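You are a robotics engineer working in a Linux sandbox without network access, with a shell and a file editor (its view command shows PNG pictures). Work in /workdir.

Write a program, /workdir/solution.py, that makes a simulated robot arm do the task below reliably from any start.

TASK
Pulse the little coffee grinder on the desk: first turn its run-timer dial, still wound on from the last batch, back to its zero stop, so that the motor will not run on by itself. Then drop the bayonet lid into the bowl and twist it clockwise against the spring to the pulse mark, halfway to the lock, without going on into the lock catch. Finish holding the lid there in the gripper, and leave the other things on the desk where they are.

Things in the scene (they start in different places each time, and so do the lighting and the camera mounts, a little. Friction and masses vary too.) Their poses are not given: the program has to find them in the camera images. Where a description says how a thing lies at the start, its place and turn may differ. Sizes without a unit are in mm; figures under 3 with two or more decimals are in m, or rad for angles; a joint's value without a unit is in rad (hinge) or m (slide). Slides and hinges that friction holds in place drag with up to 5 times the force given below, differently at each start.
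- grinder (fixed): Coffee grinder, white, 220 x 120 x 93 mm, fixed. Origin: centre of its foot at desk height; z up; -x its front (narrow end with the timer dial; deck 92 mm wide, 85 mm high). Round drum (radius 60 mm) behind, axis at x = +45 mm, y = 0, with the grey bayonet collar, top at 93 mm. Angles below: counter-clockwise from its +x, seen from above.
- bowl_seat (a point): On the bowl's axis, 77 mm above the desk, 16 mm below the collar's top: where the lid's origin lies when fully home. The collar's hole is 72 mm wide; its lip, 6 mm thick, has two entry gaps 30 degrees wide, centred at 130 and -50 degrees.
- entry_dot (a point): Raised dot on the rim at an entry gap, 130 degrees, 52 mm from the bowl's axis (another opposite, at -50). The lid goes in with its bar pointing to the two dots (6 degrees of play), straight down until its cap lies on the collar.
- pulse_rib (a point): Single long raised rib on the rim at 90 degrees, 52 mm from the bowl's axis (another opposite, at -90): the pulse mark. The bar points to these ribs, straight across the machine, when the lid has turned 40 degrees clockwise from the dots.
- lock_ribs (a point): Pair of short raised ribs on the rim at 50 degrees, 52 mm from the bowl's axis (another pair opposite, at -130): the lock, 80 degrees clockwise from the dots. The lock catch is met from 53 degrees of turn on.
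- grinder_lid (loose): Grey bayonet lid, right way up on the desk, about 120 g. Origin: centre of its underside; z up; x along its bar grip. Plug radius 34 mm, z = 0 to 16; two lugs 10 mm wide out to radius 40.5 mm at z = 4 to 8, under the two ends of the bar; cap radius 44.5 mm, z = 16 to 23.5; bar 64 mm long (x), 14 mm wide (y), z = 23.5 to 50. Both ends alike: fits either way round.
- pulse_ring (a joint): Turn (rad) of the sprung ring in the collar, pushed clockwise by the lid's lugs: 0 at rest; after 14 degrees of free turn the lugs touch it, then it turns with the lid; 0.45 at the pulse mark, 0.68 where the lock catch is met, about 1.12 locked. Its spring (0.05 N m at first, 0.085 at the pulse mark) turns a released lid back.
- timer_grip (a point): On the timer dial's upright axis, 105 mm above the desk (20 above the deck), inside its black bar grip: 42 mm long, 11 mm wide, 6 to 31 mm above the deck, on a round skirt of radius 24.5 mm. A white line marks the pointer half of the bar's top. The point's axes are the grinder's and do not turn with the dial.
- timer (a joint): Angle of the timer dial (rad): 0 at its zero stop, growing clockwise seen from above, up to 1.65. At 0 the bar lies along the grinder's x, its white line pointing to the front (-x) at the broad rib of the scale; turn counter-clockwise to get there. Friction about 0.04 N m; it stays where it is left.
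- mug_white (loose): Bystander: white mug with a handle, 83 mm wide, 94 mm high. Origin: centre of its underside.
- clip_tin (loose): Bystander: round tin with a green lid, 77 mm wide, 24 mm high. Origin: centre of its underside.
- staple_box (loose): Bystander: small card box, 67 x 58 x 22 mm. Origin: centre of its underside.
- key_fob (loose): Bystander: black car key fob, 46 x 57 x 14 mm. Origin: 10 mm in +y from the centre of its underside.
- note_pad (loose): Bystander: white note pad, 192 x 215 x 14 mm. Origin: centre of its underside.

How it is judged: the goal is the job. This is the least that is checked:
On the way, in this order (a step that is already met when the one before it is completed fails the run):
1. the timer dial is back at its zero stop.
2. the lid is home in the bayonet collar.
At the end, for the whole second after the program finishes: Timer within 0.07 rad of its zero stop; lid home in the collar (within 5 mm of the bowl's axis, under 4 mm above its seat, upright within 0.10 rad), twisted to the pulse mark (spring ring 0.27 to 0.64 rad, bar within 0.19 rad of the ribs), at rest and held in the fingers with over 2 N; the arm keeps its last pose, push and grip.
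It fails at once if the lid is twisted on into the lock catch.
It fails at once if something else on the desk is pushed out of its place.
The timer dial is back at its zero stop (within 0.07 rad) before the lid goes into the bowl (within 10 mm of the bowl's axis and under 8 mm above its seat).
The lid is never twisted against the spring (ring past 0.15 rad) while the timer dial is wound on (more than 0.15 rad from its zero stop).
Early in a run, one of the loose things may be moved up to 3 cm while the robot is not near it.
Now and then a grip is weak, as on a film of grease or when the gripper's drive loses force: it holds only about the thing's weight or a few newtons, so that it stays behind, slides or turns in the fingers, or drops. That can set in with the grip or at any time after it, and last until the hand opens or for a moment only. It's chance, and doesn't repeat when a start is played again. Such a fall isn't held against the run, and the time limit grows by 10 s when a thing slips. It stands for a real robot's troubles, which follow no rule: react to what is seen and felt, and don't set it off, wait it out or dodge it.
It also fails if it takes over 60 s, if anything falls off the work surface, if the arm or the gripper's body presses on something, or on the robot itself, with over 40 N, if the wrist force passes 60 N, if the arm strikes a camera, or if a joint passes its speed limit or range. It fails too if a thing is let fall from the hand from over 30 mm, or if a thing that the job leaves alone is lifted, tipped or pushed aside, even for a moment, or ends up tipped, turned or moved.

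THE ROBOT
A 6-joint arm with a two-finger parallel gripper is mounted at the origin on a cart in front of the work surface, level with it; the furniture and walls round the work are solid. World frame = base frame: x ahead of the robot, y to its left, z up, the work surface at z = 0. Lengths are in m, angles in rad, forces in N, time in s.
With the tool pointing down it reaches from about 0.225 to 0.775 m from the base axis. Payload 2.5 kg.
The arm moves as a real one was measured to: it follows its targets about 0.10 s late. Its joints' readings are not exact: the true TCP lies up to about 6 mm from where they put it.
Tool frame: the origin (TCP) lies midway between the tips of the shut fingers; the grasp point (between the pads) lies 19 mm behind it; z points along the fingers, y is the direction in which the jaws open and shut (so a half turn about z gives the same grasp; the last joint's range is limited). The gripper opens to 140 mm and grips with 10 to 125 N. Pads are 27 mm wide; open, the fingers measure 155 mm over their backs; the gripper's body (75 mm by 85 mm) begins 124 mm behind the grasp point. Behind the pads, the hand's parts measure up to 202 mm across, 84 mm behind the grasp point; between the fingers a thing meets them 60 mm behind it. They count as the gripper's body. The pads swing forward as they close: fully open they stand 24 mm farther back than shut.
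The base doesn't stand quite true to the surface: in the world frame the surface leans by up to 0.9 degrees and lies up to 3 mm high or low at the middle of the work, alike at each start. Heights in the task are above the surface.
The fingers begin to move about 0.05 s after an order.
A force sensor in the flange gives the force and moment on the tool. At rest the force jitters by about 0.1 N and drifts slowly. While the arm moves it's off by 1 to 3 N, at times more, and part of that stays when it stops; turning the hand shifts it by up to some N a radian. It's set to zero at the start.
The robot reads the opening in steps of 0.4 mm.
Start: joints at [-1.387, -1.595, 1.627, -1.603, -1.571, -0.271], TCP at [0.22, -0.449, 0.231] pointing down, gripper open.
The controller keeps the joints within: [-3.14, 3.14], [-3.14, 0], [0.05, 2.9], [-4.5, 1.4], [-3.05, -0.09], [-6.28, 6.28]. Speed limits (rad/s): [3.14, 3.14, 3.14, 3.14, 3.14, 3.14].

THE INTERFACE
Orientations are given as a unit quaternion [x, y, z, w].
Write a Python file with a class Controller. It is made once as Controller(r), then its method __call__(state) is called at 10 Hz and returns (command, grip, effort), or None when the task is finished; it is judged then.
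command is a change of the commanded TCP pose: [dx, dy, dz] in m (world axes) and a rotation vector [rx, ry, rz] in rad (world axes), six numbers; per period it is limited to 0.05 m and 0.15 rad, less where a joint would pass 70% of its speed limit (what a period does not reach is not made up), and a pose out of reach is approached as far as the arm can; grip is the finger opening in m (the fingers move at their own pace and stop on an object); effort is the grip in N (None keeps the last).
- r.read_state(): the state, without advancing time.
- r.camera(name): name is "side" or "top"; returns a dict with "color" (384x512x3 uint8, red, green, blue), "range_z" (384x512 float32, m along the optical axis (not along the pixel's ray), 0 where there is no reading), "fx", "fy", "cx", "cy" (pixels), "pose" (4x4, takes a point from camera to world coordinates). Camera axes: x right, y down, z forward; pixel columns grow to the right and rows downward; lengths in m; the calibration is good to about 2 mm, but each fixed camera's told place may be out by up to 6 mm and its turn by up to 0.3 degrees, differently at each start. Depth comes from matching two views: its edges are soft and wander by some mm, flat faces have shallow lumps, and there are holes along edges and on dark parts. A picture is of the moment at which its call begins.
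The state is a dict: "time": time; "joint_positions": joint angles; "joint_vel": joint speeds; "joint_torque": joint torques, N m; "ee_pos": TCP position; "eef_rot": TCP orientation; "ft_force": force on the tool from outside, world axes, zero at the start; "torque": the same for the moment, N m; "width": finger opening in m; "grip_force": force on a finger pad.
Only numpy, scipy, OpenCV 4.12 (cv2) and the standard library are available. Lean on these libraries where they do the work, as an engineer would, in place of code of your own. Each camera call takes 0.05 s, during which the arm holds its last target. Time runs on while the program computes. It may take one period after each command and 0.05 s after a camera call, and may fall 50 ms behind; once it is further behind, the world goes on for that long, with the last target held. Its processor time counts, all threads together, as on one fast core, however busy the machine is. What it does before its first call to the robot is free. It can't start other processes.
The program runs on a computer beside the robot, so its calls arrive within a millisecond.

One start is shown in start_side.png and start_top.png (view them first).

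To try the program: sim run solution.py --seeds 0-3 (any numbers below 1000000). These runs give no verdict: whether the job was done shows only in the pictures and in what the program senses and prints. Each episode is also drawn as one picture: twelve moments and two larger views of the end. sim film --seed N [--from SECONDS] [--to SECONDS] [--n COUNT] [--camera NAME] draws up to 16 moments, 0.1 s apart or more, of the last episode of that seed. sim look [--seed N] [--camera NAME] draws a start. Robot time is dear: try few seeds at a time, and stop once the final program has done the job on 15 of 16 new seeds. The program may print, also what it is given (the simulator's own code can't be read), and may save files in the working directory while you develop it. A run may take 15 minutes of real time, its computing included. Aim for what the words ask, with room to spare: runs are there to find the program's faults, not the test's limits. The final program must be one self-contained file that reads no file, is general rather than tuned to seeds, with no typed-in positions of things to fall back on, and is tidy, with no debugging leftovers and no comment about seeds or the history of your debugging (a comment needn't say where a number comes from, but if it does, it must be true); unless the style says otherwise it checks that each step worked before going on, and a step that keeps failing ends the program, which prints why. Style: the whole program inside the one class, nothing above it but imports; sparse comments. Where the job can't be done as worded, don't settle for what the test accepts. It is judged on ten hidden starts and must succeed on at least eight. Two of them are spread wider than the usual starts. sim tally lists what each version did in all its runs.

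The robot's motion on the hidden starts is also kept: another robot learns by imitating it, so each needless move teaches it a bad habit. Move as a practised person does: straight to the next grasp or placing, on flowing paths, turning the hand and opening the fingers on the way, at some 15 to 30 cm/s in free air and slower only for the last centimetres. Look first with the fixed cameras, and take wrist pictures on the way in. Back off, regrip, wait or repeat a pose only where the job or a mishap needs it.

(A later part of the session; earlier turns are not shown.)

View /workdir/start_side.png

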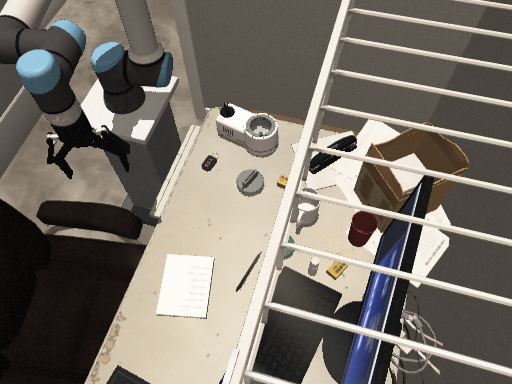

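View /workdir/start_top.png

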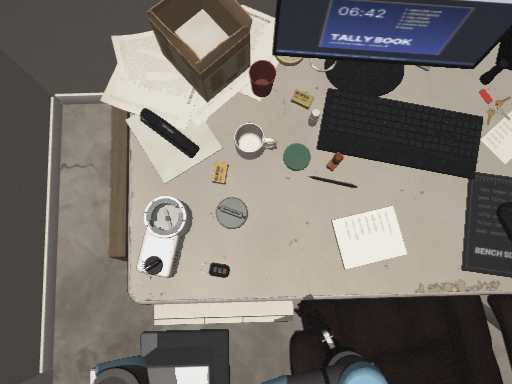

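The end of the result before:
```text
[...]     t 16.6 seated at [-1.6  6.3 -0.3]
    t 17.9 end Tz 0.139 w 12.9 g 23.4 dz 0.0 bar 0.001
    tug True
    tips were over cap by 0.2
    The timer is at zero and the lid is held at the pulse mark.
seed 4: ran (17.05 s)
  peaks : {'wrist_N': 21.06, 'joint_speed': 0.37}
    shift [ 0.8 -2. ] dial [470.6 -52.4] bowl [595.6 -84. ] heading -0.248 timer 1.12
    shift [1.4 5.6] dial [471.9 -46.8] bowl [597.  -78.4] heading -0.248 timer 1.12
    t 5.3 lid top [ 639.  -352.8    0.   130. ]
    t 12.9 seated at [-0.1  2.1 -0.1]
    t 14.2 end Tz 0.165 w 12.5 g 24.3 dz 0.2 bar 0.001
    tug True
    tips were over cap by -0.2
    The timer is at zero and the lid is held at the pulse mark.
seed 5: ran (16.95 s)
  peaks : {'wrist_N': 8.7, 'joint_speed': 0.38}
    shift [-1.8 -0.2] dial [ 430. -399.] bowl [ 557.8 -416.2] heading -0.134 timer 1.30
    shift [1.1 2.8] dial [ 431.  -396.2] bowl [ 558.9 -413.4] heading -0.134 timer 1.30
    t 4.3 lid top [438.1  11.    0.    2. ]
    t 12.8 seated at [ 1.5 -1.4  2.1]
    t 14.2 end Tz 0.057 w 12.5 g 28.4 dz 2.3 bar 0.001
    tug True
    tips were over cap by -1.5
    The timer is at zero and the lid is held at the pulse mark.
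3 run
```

```bash
cd /workdir; grep -E 'seat_lid' logs/s2.txt | cut -c1-6,35-; grep twist logs/s2.txt | cut -c1-150; echo; grep -E 'seat_lid' logs/s5.txt | cut -c1-6,35-;  head -36 logs/s5.txt | cut -c1-150
```

```text
11.61  cmd [556.4 -45.3 129.8] -1.119 p [556.3 -45.3 131.1] -1.119 F [-0.  0. -0.] T [0. 0. 0.] w 12.9 g 23.1
11.71  cmd [556.4 -45.3 128.5] -1.119 p [556.3 -45.3 130.7] -1.119 F [ 0.3 -0.3  0.4] T [-0.006  0.01   0.018] w 12.9 g 23.1
11.81  cmd [556.4 -45.3 127.2] -1.119 p [556.3 -45.3 129.6] -1.119 F [ 0.6 -0.5  0.6] T [-0.002  0.027  0.01 ] w 12.9 g 23.1
11.91  cmd [556.4 -45.3 125.9] -1.119 p [556.3 -45.3 128.3] -1.119 F [ 0.4 -0.1  0.4] T [-0.003  0.028  0.017] w 12.9 g 23.1
12.01  cmd [556.4 -45.3 127.3] -1.119 p [556.5 -45.3 127.3] -1.119 F [-0.9  1.   9.3] T [ 0.239  0.431 -0.016] w 12.9 g 23.9
12.11  cmd [558.3 -42.8 128. ] -1.119 p [556.8 -45.4 127.2] -1.119 F [-0.8  0.5  8.7] T [-0.047  0.4   -0.013] w 12.9 g 23.9
12.21  cmd [558.3 -42.8 128. ] -1.119 p [557.  -44.8 127.6] -1.119 F [ 0.3 -1.2  1.1] T [-0.173  0.083  0.005] w 12.9 g 23.2
12.31  cmd [558.3 -42.8 128. ] -1.119 p [558.  -43.1 127.8] -1.119 F [ 0.5 -0.4 -0.1] T [ 0.03  -0.027  0.015] w 12.9 g 23.1
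12.41  cmd [558.3 -42.8 126.7] -1.119 p [558.2 -42.8 127.9] -1.119 F [ 0.  -0.4 -0.1] T [ 0.01   0.013 -0.002] w 12.9 g 23.1
12.51  cmd [558.3 -42.8 125.4] -1.119 p [558.3 -42.8 127.6] -1.119 F [ 0.3 -0.8  0.1] T [ 0.009 -0.009  0.022] w 12.9 g 23.1
12.61  cmd [558.3 -42.8 126.8] -1.119 p [558.5 -42.7 126.8] -1.119 F [-2.6  1.3 10. ] T [ 0.572  0.73  -0.005] w 12.9 g 24.0
12.71  cmd [555.9 -43.7 127.6] -1.119 p [558.8 -42.9 126.8] -1.119 F [-0.2 -0.2  8.5] T [-0.046 -0.107  0.03 ] w 12.9 g 23.9
12.81  cmd [555.9 -43.7 127.6] -1.119 p [557.9 -43.1 127.2] -1.119 F [ 0.7 -0.1  2. ] T [ 0.031 -0.225  0.035] w 12.9 g 23.2
12.91  cmd [555.9 -43.7 127.6] -1.119 p [556.3 -43.6 127.5] -1.119 F [ 0.3 -0.2  0.5] T [ 0.002 -0.033  0.025] w 12.9 g 23.1
13.01  cmd [555.9 -43.7 126.3] -1.119 p [555.9 -43.7 127.6] -1.119 F [ 0.6 -0.1  0.3] T [ 0.03  -0.057  0.017] w 12.9 g 23.1
13.11  cmd [555.9 -43.7 127.3] -1.119 p [556.  -43.7 127.3] -1.119 F [0.2 0.6 3.7] T [0.269 0.15  0.005] w 12.9 g 23.4
13.21  cmd [559.  -44.  127.9] -1.119 p [556.  -43.6 127.1] -1.119 F [-0.8  0.7  5.2] T [ 0.226  0.34  -0.017] w 12.9 g 23.6
13.31  cmd [559.  -44.  127.9] -1.119 p [556.7 -43.7 127.5] -1.119 F [-0.4  0.2  0.7] T [ 0.007  0.155 -0.011] w 12.9 g 23.2
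13.41  cmd [559.  -44.  127.9] -1.119 p [558.6 -43.9 127.8] -1.119 F [ 0.2 -0.5 -0.4] T [ 0.009 -0.037  0.   ] w 12.9 g 23.1
13.51  cmd [559.  -44.  126.6] -1.119 p [558.9 -44.  127.8] -1.119 F [-0.2 -0.2 -0.1] T [-0.004  0.01   0.012] w 12.9 g 23.1
13.61  cmd [559.  -44.  125.3] -1.119 p [559.  -44.  127.5] -1.119 F [-0.6  0.1  2. ] T [ 0.177  0.121 -0.01 ] w 12.9 g 23.3
13.71  cmd [559.  -44.  126.9] -1.119 p [559.3 -43.9 126.9] -1.119 F [-2.9  2.3 12.2] T [ 0.583  0.9   -0.046] w 12.9 g 24.2
13.81  cmd [558.1 -41.3 127.7] -1.119 p [559.4 -44.  126.9] -1.118 F [-1.6  1.2 10.4] T [ 0.148  0.513 -0.041] w 12.9 g 24.1
13.91  cmd [558.1 -41.3 127.7] -1.119 p [559.  -43.5 127.3] -1.119 F [ 0.5 -1.   1.7] T [-0.244 -0.108  0.022] w 12.9 g 23.2
14.01  cmd [558.1 -41.3 127.7] -1.119 p [558.2 -41.7 127.5] -1.119 F [-0.2 -0.4 -0.5] T [0.056 0.019 0.007] w 12.9 g 23.1
14.11  cmd [558.1 -41.3 126.4] -1.119 p [558.1 -41.3 127.6] -1.119 F [ 0.5 -0.3 -0.4] T [0.018 0.012 0.015] w 12.9 g 23.1
14.21  cmd [558.1 -41.3 125.1] -1.119 p [558.1 -41.3 127.3] -1.119 F [-0.  -0.3  0.2] T [0.028 0.039 0.008] w 12.9 g 23.1
14.31  cmd [558.1 -41.3 126.6] -1.119 p [558.4 -41.4 126.6] -1.119 F [-1.8  1.  10.5] T [0.138 0.508 0.008] w 12.9 g 24.1
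14.41  cmd [556.3 -39.5 127.4] -1.119 p [558.6 -41.5 126.6] -1.119 F [-1.1  0.   9.7] T [-0.09   0.232 -0.013] w 12.9 g 24.0
14.51  cmd [556.3 -39.5 127.4] -1.119 p [557.9 -41.  127. ] -1.119 F [ 0.8 -1.   1.3] T [-0.201 -0.209  0.01 ] w 12.9 g 23.2
14.61  cmd [556.3 -39.5 127.4] -1.119 p [556.5 -39.7 127.3] -1.119 F [0.4 0.1 0. ] T [0.031 0.038 0.   ] w 12.9 g 23.1
14.71  cmd [556.3 -39.5 126.1] -1.119 p [556.3 -39.5 127.3] -1.119 F [ 0.7 -0.1 -0.2] T [0.007 0.03  0.023] w 12.9 g 23.1
14.81  cmd [556.3 -39.5 124.8] -1.119 p [556.3 -39.5 127. ] -1.119 F [ 0.4 -0.3 -0.2] T [-0.002  0.007  0.009] w 12.9 g 23.1
14.91  cmd [556.3 -39.5 123.5] -1.119 p [556.3 -39.5 125.9] -1.119 F [ 0.1 -0.3  0.1] T [-0.001 -0.005  0.007] w 12.9 g 23.1
15.01  cmd [556.3 -39.5 124.7] -1.119 p [556.2 -39.4 124.7] -1.119 F [-5.3  1.5  8.9] T [ 0.53   1.709 -0.007] w 12.9 g 23.9
15.11  cmd [554.6 -39.  125.3] -1.119 p [556.1 -39.4 124.5] -1.119 F [-6.4  1.8  9.7] T [ 0.511  2.001 -0.033] w 12.9 g 24.0
15.21  cmd [554.6 -39.  125.3] -1.119 p [555.8 -39.3 124.9] -1.119 F [0.3 0.  0.2] T [-0.015  0.037 -0.001] w 12.9 g 23.1
15.31  cmd [554.6 -39.  125.3] -1.119 p [554.8 -39.  125.1] -1.119 F [ 0.4 -0.1  0. ] T [ 0.005  0.024 -0.001] w 12.9 g 23.1
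15.41  cmd [554.6 -39.  124. ] -1.119 p [554.6 -39.  125.2] -1.119 F [ 0.6 -0.2  0. ] T [ 0.008  0.022 -0.005] w 12.9 g 23.1
15.51  cmd [554.6 -39.  122.7] -1.119 p [554.6 -39.  124.9] -1.119 F [0.2 0.2 0.4] T [0.003 0.011 0.002] w 12.9 g 23.1
15.61  cmd [554.6 -39.  121.4] -1.119 p [554.6 -38.9 123.7] -1.119 F [ 0.2 -0.1  0.4] T [0.004 0.012 0.003] w 12.9 g 23.1
15.71  cmd [554.6 -39.  120.1] -1.119 p [554.6 -38.9 122.4] -1.119 F [ 0.4 -0.3  0.2] T [0.012 0.016 0.01 ] w 12.9 g 23.1
15.81  cmd [554.6 -39.  118.8] -1.119 p [554.6 -39.  121.1] -1.119 F [0.2 0.1 0. ] T [-0.004  0.006  0.007] w 12.9 g 23.1
15.91  cmd [554.6 -39.  117.5] -1.119 p [554.6 -39.  119.8] -1.119 F [0.3 0.4 0.4] T [0.006 0.01  0.017] w 12.9 g 23.1
16.01  cmd [554.6 -39.  116.2] -1.119 p [554.6 -38.9 118.5] -1.119 F [ 0.1 -0.4  0.6] T [-0.008  0.017  0.001] w 12.9 g 23.1
16.11  cmd [554.6 -39.  114.9] -1.119 p [554.6 -38.9 117.2] -1.119 F [-0.3 -0.2  0.5] T [0.002 0.017 0.004] w 12.9 g 23.1
16.21  cmd [554.6 -39.  113.6] -1.119 p [554.6 -39.  115.9] -1.119 F [ 0.6 -0.3  0.2] T [-0.003  0.014  0.007] w 12.9 g 23.1
16.31  cmd [554.6 -39.  112.3] -1.119 p [554.6 -38.9 114.6] -1.119 F [ 0.4 -0.1  0.6] T [-0.003  0.017 -0.   ] w 12.9 g 23.1
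16.41  cmd [554.6 -39.  111. ] -1.119 p [554.6 -38.9 113.3] -1.119 F [ 0.4 -0.3  0.1] T [0.019 0.013 0.003] w 12.9 g 23.1
16.51  cmd [554.6 -39.  112.1] -1.119 p [554.6 -38.9 112.1] -1.119 F [0.9 0.2 3.7] T [ 0.194  0.002 -0.008] w 12.9 g 23.4
16.61 twist_lid/twist_lid          cmd [554.7 -39.  112.1] -1.135 p [554.7 -39.  111.8] -1.119 F [-1.3  1.   7.3] T [ 0.264  0.761 -0.038] w 12.9 g 23
16.71 twist_lid/twist_lid          cmd [554.9 -39.  112.1] -1.180 p [554.7 -39.  112.1] -1.123 F [ 0.1 -0.9  1.9] T [-0.198  0.092  0.023] w 12.9 g 23
16.81 twist_lid/twist_lid          cmd [555.4 -39.  112.1] -1.246 p [554.8 -39.  112.2] -1.145 F [ 0.3 -1.1  1.9] T [-0.196  0.013  0.025] w 12.9 g 23
16.91 twist_lid/twist_lid          cmd [555.9 -39.  112.1] -1.329 p [555.1 -39.1 112.2] -1.191 F [ 0.3 -1.3  3.3] T [-0.135  0.081  0.047] w 12.9 g 23
17.01 twist_lid/twist_lid          cmd [556.5 -39.1 112.1] -1.420 p [555.5 -39.1 112.2] -1.258 F [ 0.6 -0.6  2.1] T [-0.111  0.084  0.038] w 12.9 g 23
17.11 twist_lid/twist_lid          cmd [557.  -39.2 112.1] -1.515 p [555.9 -39.2 112.1] -1.341 F [-1.7 -0.6  2.5] T [-0.228  0.659  0.111] w 12.9 g 23
17.21 twist_lid/twist_lid          cmd [557.6 -39.2 112.1] -1.607 p [556.4 -39.2 112.1] -1.432 F [-2.7 -0.7  2.3] T [-0.204  0.743  0.102] w 12.9 g 23
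17.31 twist_lid/twist_lid          cmd [558.  -39.3 112.1] -1.689 p [556.9 -39.3 112.1] -1.525 F [-2.4 -1.   3.3] T [-0.171  0.802  0.129] w 12.9 g 23
17.41 twist_lid/twist_lid          cmd [558.3 -39.3 112.1] -1.756 p [557.4 -39.3 112.1] -1.614 F [-2.8 -0.6  2.8] T [-0.119  0.85   0.119] w 12.9 g 23
17.51 twist_lid/twist_lid          cmd [558.5 -39.4 112.1] -1.801 p [557.8 -39.4 112.1] -1.694 F [-2.8 -1.4  2.6] T [-0.112  0.892  0.136] w 12.9 g 23
17.61 twist_lid/twist_lid          cmd [558.5 -39.4 112.1] -1.817 p [558.1 -39.4 112.1] -1.757 F [-2.8 -1.6  3.7] T [-0.123  0.933  0.161] w 12.9 g 23
17.71 twist_lid/twist_lid          cmd [558.4 -39.4 112.1] -1.817 p [558.3 -39.4 112.1] -1.797 F [-3.  -2.   2.9] T [-0.096  0.912  0.153] w 12.9 g 23
17.81 twist_lid/twist_lid          cmd [558.3 -39.4 112.1] -1.817 p [558.3 -39.5 112.1] -1.813 F [-3.2 -1.2  3.2] T [-0.074  0.84   0.146] w 12.9 g 23
17.91 twist_lid/under_lip/wait     cmd [558.3 -39.4 113.1] -1.817 p [558.3 -39.5 112.1] -1.816 F [-3.1 -1.3  3.3] T [-0.075  0.74   0.139] w 12.9 g 23
18.01 twist_lid/under_lip/wait     cmd [558.3 -39.4 113.1] -1.817 p [558.1 -39.4 112.3] -1.817 F [-3.5 -1.2  0.8] T [0.004 0.86  0.11 ] w 12.9 g 23.1
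18.11 twist_lid/under_lip/wait     cmd [558.3 -39.4 113.1] -1.817 p [558.  -39.3 112.7] -1.817 F [-3.  -0.7 -0.6] T [0.114 0.712 0.114] w 12.9 g 23.0
18.21 twist_lid/under_lip          cmd [558.3 -39.4 113.9] -1.817 p [558.  -39.3 112.8] -1.817 F [0. 0. 0.] T [-0.  0.  0.] w 12.9 g 23.0
18.31 twist_lid/under_lip          cmd [558.3 -39.4 114.7] -1.817 p [558.  -39.3 113. ] -1.817 F [ 0.3  0.4 -0. ] T [ 0.045 -0.03  -0.001] w 12.9 g 23
18.41 twist_lid/under_lip/wait     cmd [558.3 -39.4 112.1] -1.817 p [558.  -39.2 113.6] -1.817 F [ 1.5  1.1 -4.2] T [ 0.131 -0.429 -0.028] w 12.9 g 22
18.51 twist_lid/under_lip/wait     cmd [558.3 -39.4 112.1] -1.817 p [558.  -39.3 113.4] -1.817 F [0.  0.2 0.4] T [-0.05   0.043 -0.026] w 12.9 g 23.1
18.61 twist_lid/under_lip/wait     cmd [558.3 -39.4 112.1] -1.817 p [558.1 -39.3 112.2] -1.817 F [-0.1  0.8  3.8] T [ 0.255  0.122 -0.018] w 12.9 g 23
18.71 twist_lid/wait               cmd [558.3 -39.4 112.1] -1.817 p [558.1 -39.3 112.1] -1.817 F [-0.7  1.1  4.9] T [ 0.302  0.425 -0.027] w 12.9 g 23
18.81 twist_lid/wait               cmd [558.3 -39.4 112.1] -1.817 p [558.2 -39.4 112.1] -1.817 F [ 1.1 -1.   2.1] T [-0.29  -0.219 -0.003] w 17.8 g 2.
18.91 twist_lid/wait               cmd [558.3 -39.4 112.1] -1.817 p [558.2 -39.4 112.1] -1.817 F [-0.1 -0.1  2.6] T [-0.034  0.024 -0.054] w 18.1 g 1.
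19.01 twist_lid/wait               cmd [558.3 -39.4 112.1] -1.817 p [558.2 -39.4 112.1] -1.817 F [-0.1  0.1  2.7] T [-0.019  0.042 -0.058] w 18.1 g 1.
19.11 twist_lid                    cmd [558.3 -39.4 111.1] -1.817 p [558.2 -39.4 112. ] -1.817 F [ 0.  0. -0.] T [0. 0. 0.] w 18.1 g 1.1
19.21 twist_lid                    cmd [558.3 -39.4 114.1] -1.817 p [558.2 -39.4 111.9] -1.817 F [-1.1  0.2  2.1] T [ 0.051  0.26  -0.005] w 18.1 g 1.

10.85  cmd [ 558.9 -413.4  119.7] -1.006 p [ 558.8 -413.3  120.8] -1.006 F [-0. -0.  0.] T [-0.  0. -0.] w 12.5 g 28.2
10.95  cmd [ 558.9 -413.4  118.4] -1.006 p [ 558.8 -413.3  120.5] -1.006 F [0.  0.  0.1] T [-0.014  0.003 -0.006] w 12.5 g 28.2
11.05  cmd [ 558.9 -413.4  117.1] -1.006 p [ 558.8 -413.3  119.4] -1.006 F [ 0.2 -0.   0. ] T [-0.022  0.003  0.005] w 12.5 g 28.2
11.15  cmd [ 558.9 -413.4  115.8] -1.006 p [ 558.9 -413.4  118.2] -1.006 F [ 1.1 -0.7  0.8] T [-0.263 -0.345 -0.005] w 12.5 g 28.3
11.25  cmd [ 558.9 -413.4  117.3] -1.006 p [ 559.2 -413.6  117.3] -1.006 F [ 2.4 -1.9  3.8] T [-0.638 -0.836 -0.033] w 12.5 g 28.6
11.35  cmd [ 560.3 -414.7  117.3] -1.006 p [ 559.2 -413.7  116.5] -1.006 F [ 3.9 -3.2 -1.7] T [-1.27  -1.4   -0.024] w 12.5 g 28.1
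11.45  cmd [ 560.3 -414.7  117.3] -1.006 p [ 559.5 -413.8  117.1] -1.006 F [ 0.5 -0.3 -0.5] T [-0.243 -0.286 -0.001] w 12.5 g 28.2
11.55  cmd [ 560.3 -414.7  117.3] -1.006 p [ 560.1 -414.4  117.1] -1.006 F [-0.  -0.1 -0.8] T [-0.027 -0.005  0.007] w 12.5 g 28.2
11.65  cmd [ 560.3 -414.7  116. ] -1.006 p [ 560.2 -414.6  117.1] -1.006 F [ 0.2  0.3 -0.7] T [-0.013  0.024  0.018] w 12.5 g 28.2
11.75  cmd [ 560.3 -414.7  114.7] -1.006 p [ 560.3 -414.6  116.8] -1.006 F [-0.7 -0.  -0.7] T [-0.014  0.033  0.016] w 12.5 g 28.2
11.85  cmd [ 560.3 -414.7  113.4] -1.006 p [ 560.2 -414.6  115.7] -1.006 F [-0.4 -0.  -0.4] T [-0.006  0.036  0.02 ] w 12.5 g 28.2
11.95  cmd [ 560.3 -414.7  112.1] -1.006 p [ 560.2 -414.6  114.3] -1.006 F [-0.3  0.1 -0.9] T [-0.008  0.026  0.011] w 12.5 g 28.2
12.05  cmd [ 560.3 -414.7  110.8] -1.006 p [ 560.2 -414.6  113. ] -1.006 F [-0.   0.2 -0.4] T [-0.027  0.031  0.009] w 12.5 g 28.2
12.15  cmd [ 560.3 -414.7  109.5] -1.006 p [ 560.2 -414.6  111.8] -1.006 F [-0.1 -0.1 -0.1] T [-0.024  0.007  0.002] w 12.5 g 28.2
12.25  cmd [ 560.3 -414.7  108.2] -1.006 p [ 560.2 -414.6  110.5] -1.006 F [ 0.2  0.1 -0.4] T [-0.012  0.011 -0.   ] w 12.5 g 28.2
12.35  cmd [ 560.3 -414.7  106.9] -1.006 p [ 560.2 -414.6  109.2] -1.006 F [-0.4  0.2 -0.6] T [-0.014  0.024  0.012] w 12.5 g 28.2
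12.45  cmd [ 560.3 -414.7  105.6] -1.006 p [ 560.2 -414.6  107.8] -1.006 F [ 0.1 -0.3 -0.8] T [-0.029 -0.001 -0.007] w 12.5 g 28.2
12.55  cmd [ 560.3 -414.7  104.3] -1.006 p [ 560.2 -414.6  106.6] -1.006 F [-0.3 -0.3 -0.8] T [-0.028  0.03   0.018] w 12.5 g 28.2
12.65  cmd [ 560.3 -414.7  103. ] -1.006 p [ 560.2 -414.6  105.3] -1.006 F [-0.1 -0.3 -0.2] T [-0.017  0.009  0.012] w 12.5 g 28.2
12.75  cmd [ 560.3 -414.7  104.2] -1.006 p [ 560.3 -414.7  104.2] -1.006 F [-0.8  1.   6.5] T [0.507 0.458 0.004] w 12.5 g 28.8
 0.00 zero_timer/arrive            cmd [ 224.  -448.1  229.4] -1.123 p [ 219.7 -449.2  231.2] -1.116 F [0. 0. 0.] T [-0.013 -0.004 -0.001] w 139.9 g 0
 0.20 zero_timer/arrive            cmd [ 236.1 -445.3  224.3] -1.141 p [ 220.9 -448.9  230.8] -1.118 F [-0.1 -0.3  0.5] T [-0.     0.039  0.008] w 130
 0.30 zero_timer/arrive            cmd [ 254.2 -440.9  216.7] -1.168 p [ 226.5 -447.8  228.4] -1.127 F [-1.3 -0.7  0.3] T [-0.109  0.15  -0.011] w 105
 0.40 zero_timer/arrive            cmd [ 276.8 -435.5  207.3] -1.202 p [ 239.  -444.9  223.1] -1.146 F [-1.3 -0.6  0.9] T [-0.075  0.096 -0.01 ] w 80.
 0.50 zero_timer/arrive            cmd [ 302.4 -429.4  196.6] -1.241 p [ 257.4 -440.5  215.5] -1.174 F [-1.1  0.1 -0.5] T [-0.059  0.075  0.005] w 55.
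 0.60 zero_timer/arrive            cmd [ 329.2 -423.   185.3] -1.282 p [ 280.1 -435.2  206. ] -1.208 F [-0.7 -0.2  0.2] T [-0.048  0.066 -0.002] w 49.
 0.70 zero_timer/arrive            cmd [ 355.8 -416.7  174.2] -1.322 p [ 305.5 -429.1  195.4] -1.246 F [ 0.2 -0.7  0.6] T [-0.042  0.007 -0.012] w 49.
 0.80 zero_timer/arrive            cmd [ 380.6 -410.8  163.8] -1.359 p [ 332.1 -422.8  184.2] -1.286 F [ 0.5  1.1 -0.4] T [-0.02   0.013 -0.001] w 49.
 0.90 zero_timer/arrive            cmd [ 401.9 -405.7  151.3] -1.391 p [ 358.3 -416.5  173.3] -1.325 F [ 0.9 -0.  -0.3] T [-0.042 -0.034 -0.036] w 49.
 1.00 zero_timer/arrive            cmd [ 418.2 -401.8  136.8] -1.416 p [ 382.5 -410.7  162.2] -1.362 F [-0.4  0.8  1.8] T [-0.022 -0.086 -0.02 ] w 49.
 1.10 zero_timer/arrive            cmd [ 427.9 -399.5  122.8] -1.431 p [ 403.  -405.7  149.5] -1.392 F [ 0.3 -0.3  2.1] T [-0.019 -0.108 -0.034] w 49.
 1.20 zero_timer/arrive            cmd [ 430.  -399.   110.8] -1.434 p [ 418.3 -401.9  135.3] -1.415 F [0.8 0.9 0.7] T [-0.01  -0.154 -0.031] w 49.9 g
 1.30 zero_timer/arrive            cmd [ 430.  -399.   102.1] -1.434 p [ 427.  -399.7  121.6] -1.428 F [1.6 1.  0.3] T [ 0.011 -0.164 -0.03 ] w 49.9 g
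 1.40 zero_timer/arrive            cmd [ 430.  -399.    97.1] -1.434 p [ 429.5 -399.   110.2] -1.433 F [ 1.6 -0.7  0.1] T [-0.008 -0.084 -0.023] w 49.
 1.50 zero_timer/arrive            cmd [ 430.  -399.    93.2] -1.434 p [ 429.9 -398.9  102. ] -1.433 F [ 0.4 -0.5  0.1] T [-0.017 -0.046 -0.025] w 49.
 1.60 zero_timer/arrive            cmd [ 430.  -399.    91.2] -1.434 p [ 429.9 -398.9   96.8] -1.434 F [1.3 0.2 0.3] T [-0.015 -0.081 -0.042] w 49.9 g
 1.70 zero_timer/arrive            cmd [ 430.  -399.    91.2] -1.434 p [ 429.9 -398.9   93.2] -1.434 F [0.9 0.3 0. ] T [-0.007 -0.051 -0.037] w 49.9 g
 1.80 zero_timer/arrive            cmd [ 430.  -399.    91.2] -1.434 p [ 429.9 -398.9   91.4] -1.434 F [ 0.9 -0.2  0.3] T [-0.002 -0.053 -0.022] w 49.
 1.90 zero_timer/arrive            cmd [ 430.  -399.    91.2] -1.434 p [ 429.9 -399.    91.2] -1.434 F [ 1.  -0.1  0.5] T [-0.024 -0.044 -0.019] w 49.
 2.00 zero_timer/grip_dial         cmd [ 430.  -399.    91.2] -1.434 p [ 429.9 -399.    91.2] -1.434 F [0. 0. 0.] T [0. 0. 0.] w 49.9 g 0.0
 2.10 zero_timer/grip_dial         cmd [ 430.  -399.    91.2] -1.434 p [ 430.  -399.    91.2] -1.434 F [ 0.1 -0.1 -0.1] T [ 0.001  0.018 -0.008] w 40.
 2.20 zero_timer/grip_dial         cmd [ 430.  -399.    91.2] -1.434 p [ 430.  -399.    91.2] -1.434 F [-0.9 -0.4 -0. ] T [ 0.017 -0.26  -0.034] w 15.
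 2.30 zero_timer/grip_dial         cmd [ 431.3 -398.5   91.2] -1.434 p [ 431.  -398.6   91.3] -1.433 F [7.8 2.2 0.3] T [ 0.752 -2.478 -0.082] w 10.2 g
 2.40 zero_timer/turn_dial         cmd [ 431.3 -398.5   91.2] -1.420 p [ 431.1 -398.5   91.3] -1.433 F [4.6 1.2 1.3] T [ 0.477 -1.429 -0.057] w 10.2 g
 2.50 zero_timer/turn_dial         cmd [ 431.3 -398.4   91.2] -1.381 p [ 431.3 -398.5   91.4] -1.430 F [0.1 1.5 4.2] T [ 0.479  0.155 -0.059] w 9.1 g 
 2.60 zero_timer/turn_dial         cmd [ 431.4 -398.4   91.2] -1.320 p [ 431.4 -398.5   91.4] -1.411 F [0.2 1.  3.8] T [ 0.392  0.186 -0.074] w 9.1 g 
 2.70 zero_timer/turn_dial         cmd [ 431.5 -398.4   91.2] -1.240 p [ 431.5 -398.5   91.4] -1.370 F [0.5 1.1 3.3] T [ 0.353  0.013 -0.063] w 9.1 g 
 2.80 zero_timer/turn_dial         cmd [ 431.8 -398.3   91.2] -1.146 p [ 431.6 -398.4   91.4] -1.307 F [0.7 1.  3.1] T [ 0.36  -0.117 -0.078] w 9.1 g 
 2.90 zero_timer/turn_dial         cmd [ 432.  -398.3   91.2] -1.040 p [ 431.8 -398.4   91.4] -1.227 F [0.8 0.9 3. ] T [ 0.398 -0.142 -0.066] w 9.1 g 
 3.00 zero_timer/turn_dial         cmd [ 432.2 -398.2   91.2] -0.926 p [ 432.  -398.3   91.4] -1.132 F [0.3 0.1 3.3] T [ 0.453 -0.125 -0.056] w 9.1 g 
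 3.10 zero_timer/turn_dial         cmd [ 432.4 -398.    91.2] -0.807 p [ 432.2 -398.2   91.4] -1.026 F [-0.8  1.3  3.6] T [ 0.51  -0.078 -0.025] w 9.1
 3.20 zero_timer/turn_dial         cmd [ 432.6 -397.8   91.2] -0.688 p [ 432.4 -398.1   91.4] -0.912 F [-0.2  0.6  4.2] T [ 0.565 -0.033 -0.03 ] w 9.1
 3.30 zero_timer/turn_dial         cmd [ 432.8 -397.6   91.2] -0.570 p [ 432.7 -397.9   91.4] -0.794 F [-1.4  1.1  5.2] T [ 0.664 -0.014 -0.02 ] w 9.1
 3.40 zero_timer/turn_dial         cmd [ 433.  -397.4   91.2] -0.458 p [ 432.9 -397.7   91.4] -0.675 F [-2.1  0.8  3.5] T [0.678 0.074 0.004] w 9.1 g 
 3.50 zero_timer/turn_dial         cmd [ 433.1 -397.2   91.2] -0.356 p [ 433.  -397.5   91.4] -0.559 F [-2.7  0.5  3.4] T [0.721 0.164 0.018] w 9.1 g 
 3.60 zero_timer/turn_dial         cmd [ 433.2 -397.    91.2] -0.265 p [ 433.2 -397.3   91.4] -0.449 F [-3.5  1.2  3.9] T [0.773 0.281 0.043] w 9.1 g
```

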